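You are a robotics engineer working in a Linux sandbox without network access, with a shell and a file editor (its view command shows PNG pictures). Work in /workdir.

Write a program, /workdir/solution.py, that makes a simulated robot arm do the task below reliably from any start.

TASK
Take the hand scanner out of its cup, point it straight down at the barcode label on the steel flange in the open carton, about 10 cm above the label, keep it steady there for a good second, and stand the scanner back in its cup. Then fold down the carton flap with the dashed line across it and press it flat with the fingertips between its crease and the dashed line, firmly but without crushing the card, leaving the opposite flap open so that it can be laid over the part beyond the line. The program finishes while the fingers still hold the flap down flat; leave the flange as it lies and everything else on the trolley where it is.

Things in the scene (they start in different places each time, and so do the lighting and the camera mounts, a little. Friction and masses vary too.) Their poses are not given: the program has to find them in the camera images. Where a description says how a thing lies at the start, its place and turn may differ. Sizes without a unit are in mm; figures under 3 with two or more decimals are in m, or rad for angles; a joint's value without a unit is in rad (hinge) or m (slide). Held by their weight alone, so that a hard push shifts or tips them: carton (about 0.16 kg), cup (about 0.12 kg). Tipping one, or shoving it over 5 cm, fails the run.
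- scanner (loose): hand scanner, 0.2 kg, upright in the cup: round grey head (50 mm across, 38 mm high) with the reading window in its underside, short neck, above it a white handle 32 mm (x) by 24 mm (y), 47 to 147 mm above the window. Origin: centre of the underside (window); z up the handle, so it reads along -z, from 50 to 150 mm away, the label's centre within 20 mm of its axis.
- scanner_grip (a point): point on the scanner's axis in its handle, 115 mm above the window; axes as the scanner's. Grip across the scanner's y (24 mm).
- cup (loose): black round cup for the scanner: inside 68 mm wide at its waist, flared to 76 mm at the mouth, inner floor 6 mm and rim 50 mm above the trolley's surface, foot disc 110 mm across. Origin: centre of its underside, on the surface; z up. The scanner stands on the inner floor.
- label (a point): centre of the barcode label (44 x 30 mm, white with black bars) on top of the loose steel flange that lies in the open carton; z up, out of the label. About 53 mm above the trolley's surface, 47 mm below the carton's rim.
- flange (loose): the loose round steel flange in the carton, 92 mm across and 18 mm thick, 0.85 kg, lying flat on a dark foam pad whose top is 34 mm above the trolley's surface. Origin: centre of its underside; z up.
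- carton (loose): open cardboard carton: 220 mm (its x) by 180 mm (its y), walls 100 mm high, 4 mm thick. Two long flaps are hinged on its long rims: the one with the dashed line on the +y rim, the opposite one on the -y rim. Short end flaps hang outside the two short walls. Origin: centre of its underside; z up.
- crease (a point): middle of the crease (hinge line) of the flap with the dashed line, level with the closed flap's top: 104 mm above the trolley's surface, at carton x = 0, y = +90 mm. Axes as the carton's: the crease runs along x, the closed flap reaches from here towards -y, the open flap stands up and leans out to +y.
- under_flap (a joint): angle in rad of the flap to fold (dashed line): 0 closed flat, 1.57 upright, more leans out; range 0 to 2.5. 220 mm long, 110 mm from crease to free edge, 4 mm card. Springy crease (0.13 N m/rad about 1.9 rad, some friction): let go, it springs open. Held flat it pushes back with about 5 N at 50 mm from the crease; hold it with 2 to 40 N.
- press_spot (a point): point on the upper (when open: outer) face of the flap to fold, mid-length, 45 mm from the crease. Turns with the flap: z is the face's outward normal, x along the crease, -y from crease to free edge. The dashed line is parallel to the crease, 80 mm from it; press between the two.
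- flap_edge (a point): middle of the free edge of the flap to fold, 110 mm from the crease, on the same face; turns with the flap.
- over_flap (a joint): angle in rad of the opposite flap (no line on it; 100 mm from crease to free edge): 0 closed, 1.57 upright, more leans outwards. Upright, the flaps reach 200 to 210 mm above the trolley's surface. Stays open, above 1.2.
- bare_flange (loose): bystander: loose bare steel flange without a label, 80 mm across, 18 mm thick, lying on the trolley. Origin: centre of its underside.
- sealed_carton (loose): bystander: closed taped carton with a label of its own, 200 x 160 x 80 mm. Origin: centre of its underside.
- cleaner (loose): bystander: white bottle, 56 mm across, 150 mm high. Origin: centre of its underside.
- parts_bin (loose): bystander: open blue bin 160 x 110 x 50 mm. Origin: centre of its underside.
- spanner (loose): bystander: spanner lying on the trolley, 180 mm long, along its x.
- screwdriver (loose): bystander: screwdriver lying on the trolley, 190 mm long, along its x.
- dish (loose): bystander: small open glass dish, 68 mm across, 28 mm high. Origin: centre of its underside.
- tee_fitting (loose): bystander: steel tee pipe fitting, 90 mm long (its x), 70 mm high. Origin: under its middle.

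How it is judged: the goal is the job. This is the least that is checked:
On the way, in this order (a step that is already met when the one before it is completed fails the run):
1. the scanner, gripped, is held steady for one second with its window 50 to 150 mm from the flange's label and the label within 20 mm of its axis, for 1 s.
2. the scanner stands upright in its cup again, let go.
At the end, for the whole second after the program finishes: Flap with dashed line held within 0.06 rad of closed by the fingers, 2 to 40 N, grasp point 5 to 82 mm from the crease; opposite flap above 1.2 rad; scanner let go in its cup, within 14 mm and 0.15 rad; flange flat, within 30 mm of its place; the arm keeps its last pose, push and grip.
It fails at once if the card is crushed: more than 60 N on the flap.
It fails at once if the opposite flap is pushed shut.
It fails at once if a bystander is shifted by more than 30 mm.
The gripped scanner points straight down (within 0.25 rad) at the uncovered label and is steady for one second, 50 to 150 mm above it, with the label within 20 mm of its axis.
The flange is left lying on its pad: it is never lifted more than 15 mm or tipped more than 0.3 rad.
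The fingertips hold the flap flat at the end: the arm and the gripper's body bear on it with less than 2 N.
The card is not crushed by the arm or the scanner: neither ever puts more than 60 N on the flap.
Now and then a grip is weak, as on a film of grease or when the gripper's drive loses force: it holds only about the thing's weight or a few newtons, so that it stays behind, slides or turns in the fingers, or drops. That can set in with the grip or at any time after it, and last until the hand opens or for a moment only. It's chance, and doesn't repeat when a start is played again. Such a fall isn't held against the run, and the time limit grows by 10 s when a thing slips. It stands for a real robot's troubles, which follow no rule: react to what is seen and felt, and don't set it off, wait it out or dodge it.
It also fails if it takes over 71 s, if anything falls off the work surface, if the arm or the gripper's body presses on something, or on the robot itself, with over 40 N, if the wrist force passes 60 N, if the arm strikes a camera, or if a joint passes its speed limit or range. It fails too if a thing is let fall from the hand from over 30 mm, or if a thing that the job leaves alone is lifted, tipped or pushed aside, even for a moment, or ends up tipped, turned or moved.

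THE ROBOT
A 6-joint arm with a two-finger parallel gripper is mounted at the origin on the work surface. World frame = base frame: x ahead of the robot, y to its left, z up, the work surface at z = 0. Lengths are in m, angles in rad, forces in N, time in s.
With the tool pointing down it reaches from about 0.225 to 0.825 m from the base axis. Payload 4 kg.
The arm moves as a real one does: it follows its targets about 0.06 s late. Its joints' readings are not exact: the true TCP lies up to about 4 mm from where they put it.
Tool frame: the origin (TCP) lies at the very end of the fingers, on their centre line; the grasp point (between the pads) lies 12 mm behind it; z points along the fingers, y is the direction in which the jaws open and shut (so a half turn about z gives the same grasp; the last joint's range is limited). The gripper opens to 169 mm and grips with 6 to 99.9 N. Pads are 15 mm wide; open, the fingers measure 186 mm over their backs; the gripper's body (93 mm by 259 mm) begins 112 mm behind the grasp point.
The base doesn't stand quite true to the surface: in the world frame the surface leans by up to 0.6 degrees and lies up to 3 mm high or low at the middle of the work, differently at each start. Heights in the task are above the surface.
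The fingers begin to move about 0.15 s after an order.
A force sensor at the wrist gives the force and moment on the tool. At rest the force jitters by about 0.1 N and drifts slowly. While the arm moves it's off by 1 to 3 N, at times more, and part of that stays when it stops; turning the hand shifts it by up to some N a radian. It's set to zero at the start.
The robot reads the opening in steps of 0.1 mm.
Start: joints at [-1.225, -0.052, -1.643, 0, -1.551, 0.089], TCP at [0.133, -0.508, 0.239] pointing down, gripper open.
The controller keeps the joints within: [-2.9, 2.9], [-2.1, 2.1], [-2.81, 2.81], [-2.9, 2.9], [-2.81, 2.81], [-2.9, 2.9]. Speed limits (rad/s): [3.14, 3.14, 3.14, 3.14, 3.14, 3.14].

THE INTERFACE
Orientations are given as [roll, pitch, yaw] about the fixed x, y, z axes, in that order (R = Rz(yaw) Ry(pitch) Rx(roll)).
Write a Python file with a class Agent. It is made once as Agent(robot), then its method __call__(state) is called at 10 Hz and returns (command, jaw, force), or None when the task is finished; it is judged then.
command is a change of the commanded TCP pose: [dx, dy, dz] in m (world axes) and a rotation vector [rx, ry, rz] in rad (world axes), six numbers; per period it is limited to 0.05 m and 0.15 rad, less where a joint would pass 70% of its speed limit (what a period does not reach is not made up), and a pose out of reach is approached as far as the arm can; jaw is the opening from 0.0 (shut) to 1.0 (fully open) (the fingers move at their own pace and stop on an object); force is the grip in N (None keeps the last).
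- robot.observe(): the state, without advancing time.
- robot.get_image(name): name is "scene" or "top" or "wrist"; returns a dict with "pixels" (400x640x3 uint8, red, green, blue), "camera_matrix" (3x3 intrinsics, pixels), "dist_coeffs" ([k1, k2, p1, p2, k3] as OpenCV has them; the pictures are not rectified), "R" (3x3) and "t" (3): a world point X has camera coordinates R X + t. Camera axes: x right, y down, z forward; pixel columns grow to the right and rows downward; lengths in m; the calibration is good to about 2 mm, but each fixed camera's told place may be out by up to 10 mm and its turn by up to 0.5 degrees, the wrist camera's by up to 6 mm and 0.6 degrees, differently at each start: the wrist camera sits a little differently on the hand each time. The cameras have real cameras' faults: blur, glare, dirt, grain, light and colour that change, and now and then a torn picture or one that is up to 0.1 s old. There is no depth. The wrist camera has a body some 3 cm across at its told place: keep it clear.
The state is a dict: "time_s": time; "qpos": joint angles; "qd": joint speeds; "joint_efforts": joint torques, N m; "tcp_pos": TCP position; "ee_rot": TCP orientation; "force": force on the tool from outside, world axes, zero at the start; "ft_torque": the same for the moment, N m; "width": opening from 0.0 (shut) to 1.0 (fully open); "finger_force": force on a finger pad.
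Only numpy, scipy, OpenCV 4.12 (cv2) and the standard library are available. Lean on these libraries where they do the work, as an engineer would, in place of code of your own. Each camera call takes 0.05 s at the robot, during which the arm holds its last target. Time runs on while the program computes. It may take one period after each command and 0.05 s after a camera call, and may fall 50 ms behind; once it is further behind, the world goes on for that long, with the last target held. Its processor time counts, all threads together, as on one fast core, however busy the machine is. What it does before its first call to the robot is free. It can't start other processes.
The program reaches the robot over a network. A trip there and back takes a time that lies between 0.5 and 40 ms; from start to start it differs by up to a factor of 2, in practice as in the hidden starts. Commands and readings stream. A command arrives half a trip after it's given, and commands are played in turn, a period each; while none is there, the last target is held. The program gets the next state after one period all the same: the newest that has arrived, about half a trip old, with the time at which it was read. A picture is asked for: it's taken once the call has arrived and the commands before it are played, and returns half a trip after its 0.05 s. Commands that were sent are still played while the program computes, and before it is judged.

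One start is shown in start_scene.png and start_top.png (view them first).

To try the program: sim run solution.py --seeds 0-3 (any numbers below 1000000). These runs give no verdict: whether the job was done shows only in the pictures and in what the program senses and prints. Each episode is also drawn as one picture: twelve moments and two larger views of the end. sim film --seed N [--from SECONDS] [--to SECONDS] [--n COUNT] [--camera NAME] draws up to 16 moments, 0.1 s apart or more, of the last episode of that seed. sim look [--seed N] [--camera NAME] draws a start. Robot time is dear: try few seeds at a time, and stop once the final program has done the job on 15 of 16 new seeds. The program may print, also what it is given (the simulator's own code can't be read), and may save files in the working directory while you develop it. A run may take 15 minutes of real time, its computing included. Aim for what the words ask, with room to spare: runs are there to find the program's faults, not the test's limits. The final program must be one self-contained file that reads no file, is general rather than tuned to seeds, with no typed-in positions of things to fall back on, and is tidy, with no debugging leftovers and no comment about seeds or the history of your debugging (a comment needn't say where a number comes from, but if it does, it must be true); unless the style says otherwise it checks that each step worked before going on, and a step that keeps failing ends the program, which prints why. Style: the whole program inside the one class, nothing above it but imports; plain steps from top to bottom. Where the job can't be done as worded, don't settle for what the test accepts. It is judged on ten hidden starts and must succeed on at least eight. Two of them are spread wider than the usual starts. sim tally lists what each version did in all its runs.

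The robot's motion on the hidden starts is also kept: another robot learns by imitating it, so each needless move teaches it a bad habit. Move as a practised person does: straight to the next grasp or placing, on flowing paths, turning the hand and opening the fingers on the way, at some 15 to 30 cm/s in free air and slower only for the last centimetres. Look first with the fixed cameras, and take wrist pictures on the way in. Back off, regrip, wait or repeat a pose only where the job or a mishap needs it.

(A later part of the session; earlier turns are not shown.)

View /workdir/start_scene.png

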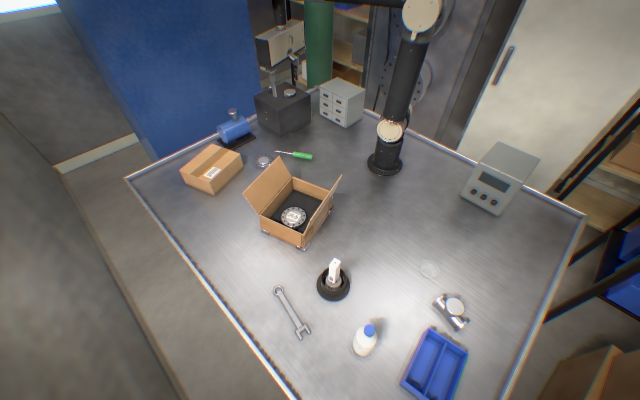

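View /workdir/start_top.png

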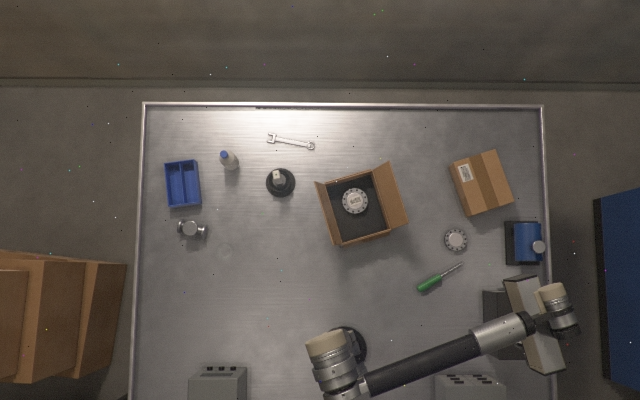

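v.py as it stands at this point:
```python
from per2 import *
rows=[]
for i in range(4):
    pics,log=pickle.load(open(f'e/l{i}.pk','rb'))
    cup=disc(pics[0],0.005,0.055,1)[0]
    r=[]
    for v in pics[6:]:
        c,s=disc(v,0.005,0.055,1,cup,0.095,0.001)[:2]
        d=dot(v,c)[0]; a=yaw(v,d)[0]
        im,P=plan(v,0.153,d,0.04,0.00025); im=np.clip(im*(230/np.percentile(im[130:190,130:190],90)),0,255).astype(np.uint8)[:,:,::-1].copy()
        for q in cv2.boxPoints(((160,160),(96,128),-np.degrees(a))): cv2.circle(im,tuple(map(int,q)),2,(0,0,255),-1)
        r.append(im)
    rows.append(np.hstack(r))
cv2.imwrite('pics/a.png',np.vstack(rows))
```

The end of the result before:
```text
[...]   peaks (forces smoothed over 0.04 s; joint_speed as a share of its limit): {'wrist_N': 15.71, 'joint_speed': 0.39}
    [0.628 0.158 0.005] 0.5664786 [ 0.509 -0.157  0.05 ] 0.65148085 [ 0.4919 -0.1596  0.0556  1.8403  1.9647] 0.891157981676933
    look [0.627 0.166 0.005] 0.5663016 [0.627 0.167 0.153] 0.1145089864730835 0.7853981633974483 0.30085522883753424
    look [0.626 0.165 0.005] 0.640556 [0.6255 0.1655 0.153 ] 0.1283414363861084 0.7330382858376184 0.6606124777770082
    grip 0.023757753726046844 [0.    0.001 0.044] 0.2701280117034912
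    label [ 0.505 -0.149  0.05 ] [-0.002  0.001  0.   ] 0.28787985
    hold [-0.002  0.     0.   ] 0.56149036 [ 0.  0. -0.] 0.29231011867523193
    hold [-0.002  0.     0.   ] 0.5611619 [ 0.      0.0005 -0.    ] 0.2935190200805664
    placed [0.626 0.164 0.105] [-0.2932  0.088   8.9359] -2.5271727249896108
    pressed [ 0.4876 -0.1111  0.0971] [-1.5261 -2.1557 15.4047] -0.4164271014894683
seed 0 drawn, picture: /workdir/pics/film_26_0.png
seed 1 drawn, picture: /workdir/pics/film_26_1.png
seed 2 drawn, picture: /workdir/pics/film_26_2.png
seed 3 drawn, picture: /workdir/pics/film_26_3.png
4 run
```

View /workdir/pics/film_26_2.png

```bash
cd /workdir; cat > pl.py <<'E'
import pickle,sys,numpy as np,cv2
np.set_printoptions(precision=4,suppress=True,linewidth=170)
pics,log=pickle.load(open(f'e/r{sys.argv[1]}.pk','rb'))
a,b=map(float,sys.argv[2:4]); k=int(sys.argv[4]) if len(sys.argv)>4 else 1
for st,p,j in [l for l in log if a<=l[0]['time_s']<=b][::k]: print('%.2f'%st['time_s'],st['tcp_pos'],p,'%.2f'%st['ee_rot'][2],st['force'].round(1),'w%.1f ff%.1f'%(st['width']*169,st['finger_force']))
E
python3 pl.py 2 4 8; echo; python3 pl.py 2 14.5 24
cat > mp.py <<'E'
import pickle,sys,numpy as np,cv2
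ims=[]
for s in sys.argv[1].split(','):
    pics,log=pickle.load(open(f'e/r{s}.pk','rb'))
    pics=[v for v in pics if v['name']=='wrist']
    for i in (eval(sys.argv[2]) if len(sys.argv)>2 else range(len(pics))):
        im=pics[i]['pixels'][:320,:,::-1].copy(); cv2.putText(im,'%s %.1f'%(s,pics[i]['st']['time_s']),(5,315),0,0.6,(0,255,0),2); ims.append(im)
while len(ims)%3: ims.append(ims[0]*0)
cv2.imwrite('pics/a.png',np.vstack([np.hstack(ims[k:k+3]) for k in range(0,len(ims),3)]))
E
python3 mp.py 0,1,2,3 2,3,4
```

View /workdir/pics/a.png

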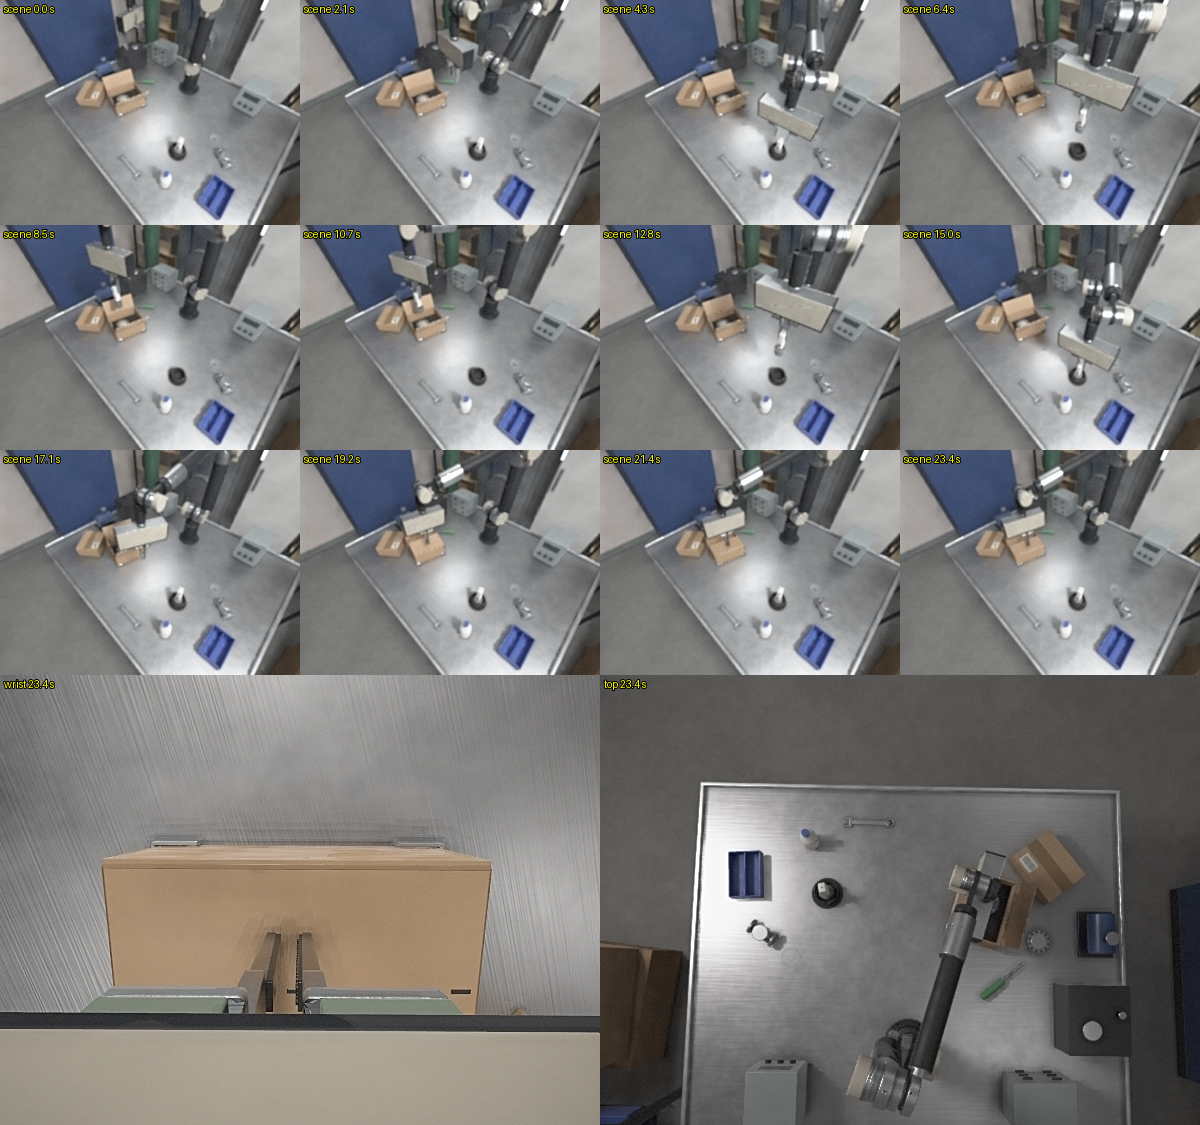

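```text
4.06 [0.5045 0.2823 0.1805] [0.5059 0.284  0.1581] 0.21 [ 0.9  0.1 -1.6] w60.0 ff0.0
4.16 [0.5045 0.2829 0.168 ] [0.506  0.2843 0.1462] 0.21 [-1.2  0.4  0.4] w60.0 ff0.0
4.26 [0.5045 0.2832 0.1558] [0.506  0.2845 0.1343] 0.21 [0.9 0.1 0.2] w60.0 ff0.0
4.36 [0.5044 0.2834 0.1435] [0.506  0.2845 0.1225] 0.21 [-0.7 -0.1 -0.2] w60.0 ff0.0
4.46 [0.5043 0.2834 0.1314] [0.506  0.2845 0.1125] 0.21 [-0.4  0.7  0.3] w60.0 ff0.0
4.56 [0.5042 0.2833 0.1198] [0.506  0.2845 0.109 ] 0.21 [ 0.3  0.3 -0.6] w60.0 ff0.0
4.66 [0.5039 0.283  0.1113] [0.506  0.2845 0.109 ] 0.21 [-0.1  0.  -0.9] w60.0 ff0.0
4.76 [0.5038 0.283  0.1088] [0.506  0.2845 0.109 ] 0.21 [ 0.1  0.  -0.6] w60.0 ff0.0
4.86 [0.5041 0.2831 0.1089] [0.506  0.2845 0.109 ] 0.21 [ 0.3  0.1 -0.1] w57.1 ff0.0
4.96 [0.5042 0.2831 0.1089] [0.506  0.2845 0.109 ] 0.21 [0.1 0.1 0.1] w36.7 ff0.0
5.06 [0.5042 0.2826 0.1088] [0.506  0.2845 0.109 ] 0.21 [ 0.6 -1.  -2.8] w23.8 ff49.6
5.16 [0.5038 0.2815 0.1088] [0.506  0.2845 0.1125] 0.21 [-0.2 -0.  -2.1] w23.8 ff49.6
5.33 [0.5042 0.2819 0.1088] [0.506  0.2845 0.1228] 0.21 [ 0.1  0.1 -2. ] w23.8 ff49.6
5.42 [0.5028 0.2815 0.1117] [0.506  0.2845 0.1401] 0.21 [-0.4  0.6 -4.5] w23.8 ff49.6
5.53 [0.5019 0.2815 0.1244] [0.506  0.2845 0.1637] 0.21 [-1.6 -0.  -4. ] w23.8 ff49.6
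5.62 [0.5034 0.2828 0.1446] [0.506  0.2845 0.1886] 0.21 [-0.1  0.3 -3.1] w23.8 ff49.6
5.72 [0.5044 0.2834 0.1692] [0.506  0.2845 0.2134] 0.21 [ 0.7 -0.3 -1.7] w23.8 ff49.6
5.83 [0.5045 0.2835 0.1944] [0.506  0.2845 0.2382] 0.21 [ 0.1  0.4 -2.4] w23.8 ff49.6
5.92 [0.5044 0.2834 0.2193] [0.506  0.2845 0.2631] 0.21 [-0.5 -1.1 -1.9] w23.8 ff49.6
6.03 [0.5042 0.2833 0.2442] [0.5059 0.2834 0.2879] 0.21 [-0.2  0.5 -1.6] w23.8 ff49.6
6.12 [0.5041 0.2832 0.2693] [0.5057 0.2772 0.311 ] 0.21 [ 0.1  0.2 -2.2] w23.8 ff49.6
6.22 [0.5044 0.2818 0.2941] [0.5052 0.2662 0.3283] 0.21 [ 0.1  1.3 -1.8] w23.8 ff49.6
6.33 [0.504  0.2748 0.3153] [0.5045 0.2502 0.3405] 0.21 [ 0.   1.5 -1.3] w23.8 ff49.6
6.42 [0.5034 0.2624 0.3313] [0.5035 0.2281 0.348 ] 0.21 [ 0.3  0.9 -1.7] w23.8 ff49.6
6.53 [0.5027 0.2443 0.3427] [0.5022 0.1993 0.35  ] 0.21 [ 0.5  0.6 -2.9] w23.8 ff49.6
6.62 [0.5028 0.2206 0.3508] [0.5009 0.1695 0.35  ] 0.21 [-0.1  0.1 -1.1] w23.8 ff49.6
6.72 [0.5014 0.1912 0.3527] [0.4996 0.1397 0.35  ] 0.21 [ 1.   1.3 -2.4] w23.8 ff49.6
6.83 [0.4998 0.161  0.3527] [0.4982 0.1099 0.35  ] 0.21 [ 1.5  0.4 -1.8] w23.8 ff49.6
6.92 [0.4976 0.1307 0.3526] [0.4969 0.0802 0.35  ] 0.21 [-0.1 -0.3 -0.9] w23.8 ff49.6
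7.03 [0.4964 0.1008 0.3527] [0.4956 0.0504 0.35  ] 0.21 [ 0.4  1.  -2.5] w23.8 ff49.6
7.12 [0.4951 0.071  0.3527] [0.4943 0.0206 0.35  ] 0.21 [ 1.3  0.2 -1.9] w23.8 ff49.6
7.22 [0.4938 0.0412 0.3527] [ 0.4929 -0.0092  0.35  ] 0.21 [ 0.1  0.2 -2. ] w23.8 ff49.6
7.33 [0.4924 0.0113 0.3527] [ 0.4916 -0.039   0.35  ] 0.21 [-1.   0.2 -2.3] w23.8 ff49.6
7.42 [ 0.4911 -0.0185  0.3527] [ 0.4903 -0.0687  0.35  ] 0.21 [-0.3 -1.2 -2.6] w23.8 ff49.6
7.53 [ 0.4893 -0.0483  0.3527] [ 0.489  -0.0985  0.35  ] 0.21 [ 1.1  0.5 -0.5] w23.8 ff49.6
7.62 [ 0.4866 -0.078   0.3517] [ 0.4876 -0.1283  0.35  ] 0.21 [ 0.6 -0.3 -1.9] w23.8 ff49.6
7.72 [ 0.4847 -0.1076  0.3516] [ 0.4863 -0.1581  0.35  ] 0.21 [-0.1 -0.5 -3.3] w23.8 ff49.6
7.83 [ 0.4829 -0.1371  0.3517] [ 0.485  -0.1878  0.3494] 0.21 [-1.2 -0.8 -1.4] w23.8 ff49.6
7.92 [ 0.4816 -0.1667  0.3516] [ 0.4831 -0.2121  0.3495] 0.21 [-0.7 -0.1 -1.4] w23.8 ff49.6

14.53 [0.5042 0.2859 0.1129] [0.506 0.287 0.109] 0.21 [-0.4  0.1 -2.4] w23.8 ff49.7
14.62 [0.5042 0.2858 0.1108] [0.506 0.287 0.107] 0.21 [-0.1  0.3 -2. ] w23.8 ff49.7
14.72 [0.5042 0.2857 0.1087] [0.506 0.287 0.105] 0.21 [ 0.   0.1 -2.1] w23.8 ff49.7
14.82 [0.5045 0.2858 0.1085] [0.506 0.287 0.105] 0.21 [-3.4  0.1 11. ] w23.8 ff49.6
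14.93 [0.5047 0.2859 0.1085] [0.506 0.287 0.105] 0.21 [-4.4 -0.1 15. ] w23.8 ff49.6
15.03 [0.5054 0.2863 0.1077] [0.506 0.287 0.105] 0.21 [-0.2 -0.4 -0.5] w26.5 ff0.0
15.12 [0.5057 0.2863 0.1059] [0.506  0.287  0.1088] 0.21 [-0.2  0.3  0.2] w47.1 ff0.0
15.22 [0.5046 0.2857 0.1057] [0.506  0.287  0.1203] 0.21 [0.2 0.1 0.6] w58.4 ff0.0
15.32 [0.503  0.2846 0.1082] [0.506  0.287  0.1391] 0.21 [-0.5  0.4 -1.8] w59.7 ff0.0
15.43 [0.502  0.2839 0.1219] [0.506 0.287 0.16 ] 0.21 [-0.1  0.1 -1.4] w60.0 ff0.0
15.53 [0.5034 0.2848 0.1423] [0.506  0.2868 0.1803] 0.21 [-0.5 -1.1 -0.7] w60.0 ff0.0
15.62 [0.5045 0.2855 0.1636] [0.506  0.2859 0.1922] 0.21 [ 0.1 -0.2  0.8] w60.0 ff0.0
15.72 [0.5049 0.2854 0.1823] [0.5062 0.2807 0.1977] 0.22 [1.  0.9 1.9] w60.0 ff0.0
15.82 [0.505  0.2834 0.1929] [0.5065 0.2696 0.198 ] 0.26 [0.  1.  1.7] w57.1 ff0.0
15.93 [0.5058 0.2772 0.1978] [0.5071 0.252  0.1959] 0.30 [1.3 2.  1.4] w36.7 ff0.0
16.02 [0.5065 0.2646 0.1988] [0.5078 0.2286 0.1931] 0.34 [0.8 0.9 0.8] w15.1 ff0.0
16.12 [0.5067 0.2451 0.1965] [0.5085 0.2045 0.1903] 0.40 [-0.3  0.8 -0.2] w10.6 ff0.0
16.23 [0.5075 0.2214 0.1937] [0.5092 0.1804 0.1874] 0.47 [ 0.2 -0.1  0. ] w10.1 ff0.0
16.32 [0.5082 0.1969 0.1909] [0.51   0.1562 0.1845] 0.54 [0.6 0.2 1. ] w10.0 ff0.0
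16.43 [0.5089 0.1725 0.1881] [0.5107 0.1321 0.1817] 0.62 [ 0.1  0.1 -0. ] w10.0 ff0.0
16.52 [0.5095 0.1481 0.1853] [0.5114 0.1079 0.1788] 0.69 [ 0.3 -1.  -0.2] w10.0 ff0.0
16.62 [0.5102 0.1237 0.1825] [0.5122 0.0838 0.176 ] 0.77 [-0.3  0.8 -0.4] w10.0 ff0.0
16.73 [0.5107 0.0994 0.1797] [0.5129 0.0597 0.1731] 0.85 [-1.3 -0.8 -0.3] w10.0 ff0.0
16.82 [0.5112 0.0752 0.1769] [0.5136 0.0355 0.1702] 0.92 [-0.9 -0.1  0.6] w10.0 ff0.0
16.93 [0.5117 0.051  0.174 ] [0.5143 0.0114 0.1674] 1.00 [-0.4 -0.3  1.3] w10.0 ff0.0
17.02 [0.5122 0.0269 0.1711] [ 0.5151 -0.0128  0.1645] 1.07 [0.8 0.2 0.3] w10.0 ff0.0
17.12 [0.5129 0.0027 0.1687] [ 0.5152 -0.034   0.1622] 1.15 [-1.   1.1 -0.9] w10.0 ff0.0
17.23 [ 0.5136 -0.0212  0.1669] [ 0.5134 -0.0494  0.1612] 1.22 [-0.2  0.7 -0.4] w10.0 ff0.0
17.32 [ 0.5133 -0.0419  0.165 ] [ 0.5104 -0.0618  0.161 ] 1.27 [ 0.2  1.1 -0.1] w10.0 ff0.0
17.43 [ 0.5116 -0.0567  0.1635] [ 0.5076 -0.0715  0.161 ] 1.29 [ 0.1  0.4 -0.7] w10.0 ff0.0
17.52 [ 0.5085 -0.0681  0.1625] [ 0.5048 -0.0811  0.161 ] 1.29 [-0.4  0.1  0. ] w10.0 ff0.0
17.62 [ 0.505  -0.0768  0.1618] [ 0.502  -0.0908  0.161 ] 1.29 [-0.1 -0.2  0.6] w10.0 ff0.0
17.73 [ 0.502  -0.0849  0.1617] [ 0.4992 -0.1005  0.161 ] 1.29 [-0.2  0.4  0.7] w10.0 ff0.5
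17.82 [ 0.5001 -0.0934  0.1616] [ 0.4964 -0.1101  0.161 ] 1.29 [0.6 1.6 1.2] w10.0 ff0.6
17.93 [ 0.4974 -0.1034  0.1615] [ 0.4936 -0.1198  0.161 ] 1.29 [-0.4  1.   0.9] w10.0 ff0.5
18.02 [ 0.4944 -0.1134  0.1613] [ 0.4908 -0.1295  0.161 ] 1.29 [-0.3  0.4  1.4] w10.0 ff0.5
18.12 [ 0.4915 -0.1234  0.1613] [ 0.488  -0.1392  0.161 ] 1.29 [0.2 1.4 1. ] w10.0 ff0.5
18.23 [ 0.4886 -0.1333  0.1612] [ 0.4852 -0.1488  0.1609] 1.29 [0.8 0.9 0.9] w10.0 ff0.5
18.32 [ 0.4858 -0.143   0.1612] [ 0.4824 -0.1584  0.1596] 1.29 [0.9 2.  1.1] w10.0 ff1.0
18.43 [ 0.4824 -0.1526  0.1607] [ 0.4798 -0.1676  0.1566] 1.29 [ 0.3  2.3 -0.6] w10.0 ff0.8
18.52 [ 0.4792 -0.1621  0.16  ] [ 0.4773 -0.1762  0.152 ] 1.29 [0.4 2.3 1.5] w10.0 ff1.0
18.62 [ 0.4771 -0.1713  0.1571] [ 0.4751 -0.1838  0.1458] 1.29 [-0.1  1.6  3.7] w10.0 ff1.3
18.73 [ 0.4749 -0.1798  0.1518] [ 0.4732 -0.1903  0.1384] 1.29 [0.6 1.6 4.4] w10.0 ff1.5
18.82 [ 0.4729 -0.1872  0.145 ] [ 0.4717 -0.1955  0.1299] 1.29 [0.3 1.3 4.6] w10.0 ff1.7
18.93 [ 0.471  -0.1938  0.1371] [ 0.4707 -0.1991  0.1207] 1.29 [-0.4 -0.1  5.4] w10.0 ff2.0
19.02 [ 0.4691 -0.2004  0.1284] [ 0.4702 -0.2005  0.1153] 1.28 [-1.2 -2.6  4.7] w10.0 ff2.2
19.12 [ 0.468  -0.2043  0.1202] [ 0.4702 -0.2005  0.1146] 1.29 [-0.5 -2.7  5.2] w10.0 ff2.2
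19.23 [ 0.4675 -0.206   0.1159] [ 0.4702 -0.2005  0.1139] 1.29 [-0.8 -2.5  4.6] w10.0 ff2.2
19.32 [ 0.4674 -0.2063  0.1152] [ 0.4702 -0.2005  0.1132] 1.29 [-0.9 -2.1  5.4] w10.0 ff2.2
19.43 [ 0.4674 -0.2065  0.1147] [ 0.4702 -0.2005  0.1125] 1.29 [-0.8 -2.2  5. ] w10.0 ff2.2
19.52 [ 0.4673 -0.2067  0.114 ] [ 0.4702 -0.2005  0.1118] 1.29 [-0.8 -2.2  5.1] w10.0 ff2.2
19.62 [ 0.4673 -0.2069  0.1133] [ 0.4702 -0.2005  0.1111] 1.29 [-1.  -2.3  5. ] w10.0 ff2.2
19.73 [ 0.4672 -0.207   0.1127] [ 0.4702 -0.2005  0.1104] 1.29 [-1.2 -3.1  5.4] w10.0 ff2.2
19.82 [ 0.4672 -0.207   0.112 ] [ 0.4702 -0.2005  0.1097] 1.29 [-0.9 -2.4  5.3] w10.0 ff2.2
19.93 [ 0.4672 -0.207   0.1113] [ 0.4702 -0.2005  0.109 ] 1.29 [-1.1 -2.2  5. ] w10.0 ff2.2
20.02 [ 0.4672 -0.207   0.1106] [ 0.4702 -0.2005  0.1083] 1.29 [-0.9 -2.4  5.2] w10.0 ff2.3
20.12 [ 0.4672 -0.207   0.1099] [ 0.4702 -0.2005  0.1076] 1.29 [-0.9 -2.6  4.9] w10.0 ff2.3
20.23 [ 0.4672 -0.207   0.1092] [ 0.4702 -0.2005  0.1069] 1.29 [-0.8 -2.3  4.8] w10.0 ff2.3
20.32 [ 0.4672 -0.207   0.1085] [ 0.4702 -0.2005  0.1062] 1.29 [-0.9 -2.6  5.1] w10.0 ff2.3
20.43 [ 0.4672 -0.207   0.1078] [ 0.4702 -0.2005  0.1055] 1.29 [-1.  -2.5  5.1] w10.0 ff2.3
20.52 [ 0.4672 -0.207   0.107 ] [ 0.4702 -0.2005  0.1048] 1.29 [-1.  -2.5  4.8] w10.0 ff2.3
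20.62 [ 0.4672 -0.207   0.1063] [ 0.4702 -0.2005  0.1041] 1.29 [-1.  -2.4  4.8] w10.0 ff2.3
20.73 [ 0.4673 -0.207   0.1056] [ 0.4702 -0.2005  0.1034] 1.29 [-0.7 -2.5  4.9] w10.0 ff2.4
20.82 [ 0.4673 -0.2067  0.1049] [ 0.4702 -0.2005  0.1027] 1.29 [-1.1 -2.4  5.2] w10.0 ff2.4
20.93 [ 0.4675 -0.2063  0.1041] [ 0.4702 -0.2005  0.102 ] 1.29 [-0.9 -2.5  5.3] w10.0 ff2.4
21.02 [ 0.4677 -0.2056  0.1033] [ 0.4702 -0.2005  0.1013] 1.29 [-0.7 -1.9  5.3] w10.0 ff2.4
21.12 [ 0.4679 -0.2049  0.1025] [ 0.4702 -0.2005  0.1006] 1.29 [-0.8 -2.5  5.1] w10.0 ff2.5
21.23 [ 0.468  -0.2045  0.1017] [ 0.4702 -0.2005  0.0999] 1.29 [-1.2 -2.3  5.2] w10.0 ff2.5
21.32 [ 0.468  -0.2044  0.1011] [ 0.4702 -0.2005  0.0992] 1.29 [-0.8 -2.2  5.3] w10.0 ff2.6
21.43 [ 0.468  -0.2044  0.1004] [ 0.4702 -0.2005  0.0985] 1.29 [-0.9 -2.4  5.8] w10.0 ff2.9
21.52 [ 0.468  -0.2044  0.1003] [ 0.4702 -0.2005  0.0978] 1.29 [-0.9 -2.6  9. ] w10.0 ff4.5
21.62 [ 0.468  -0.2044  0.1002] [ 0.4702 -0.2005  0.0978] 1.29 [-1.1 -2.4 11.5] w10.0 ff5.7
21.73 [ 0.4681 -0.2044  0.1002] [ 0.4702 -0.2005  0.0978] 1.29 [-1.5 -2.2 13. ] w10.0 ff6.5
21.82 [ 0.4681 -0.2044  0.1002] [ 0.4702 -0.2005  0.0978] 1.29 [-1.5 -2.4 13.1] w10.0 ff6.5
21.93 [ 0.4681 -0.2044  0.1002] [ 0.4702 -0.2005  0.0978] 1.29 [-1.6 -2.2 13. ] w10.0 ff6.5
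22.02 [ 0.4681 -0.2044  0.1002] [ 0.4702 -0.2005  0.0978] 1.29 [-1.6 -2.3 13.1] w10.0 ff6.5
22.12 [ 0.4681 -0.2044  0.1002] [ 0.4702 -0.2005  0.0978] 1.29 [-1.5 -2.2 13.1] w10.0 ff6.5
```

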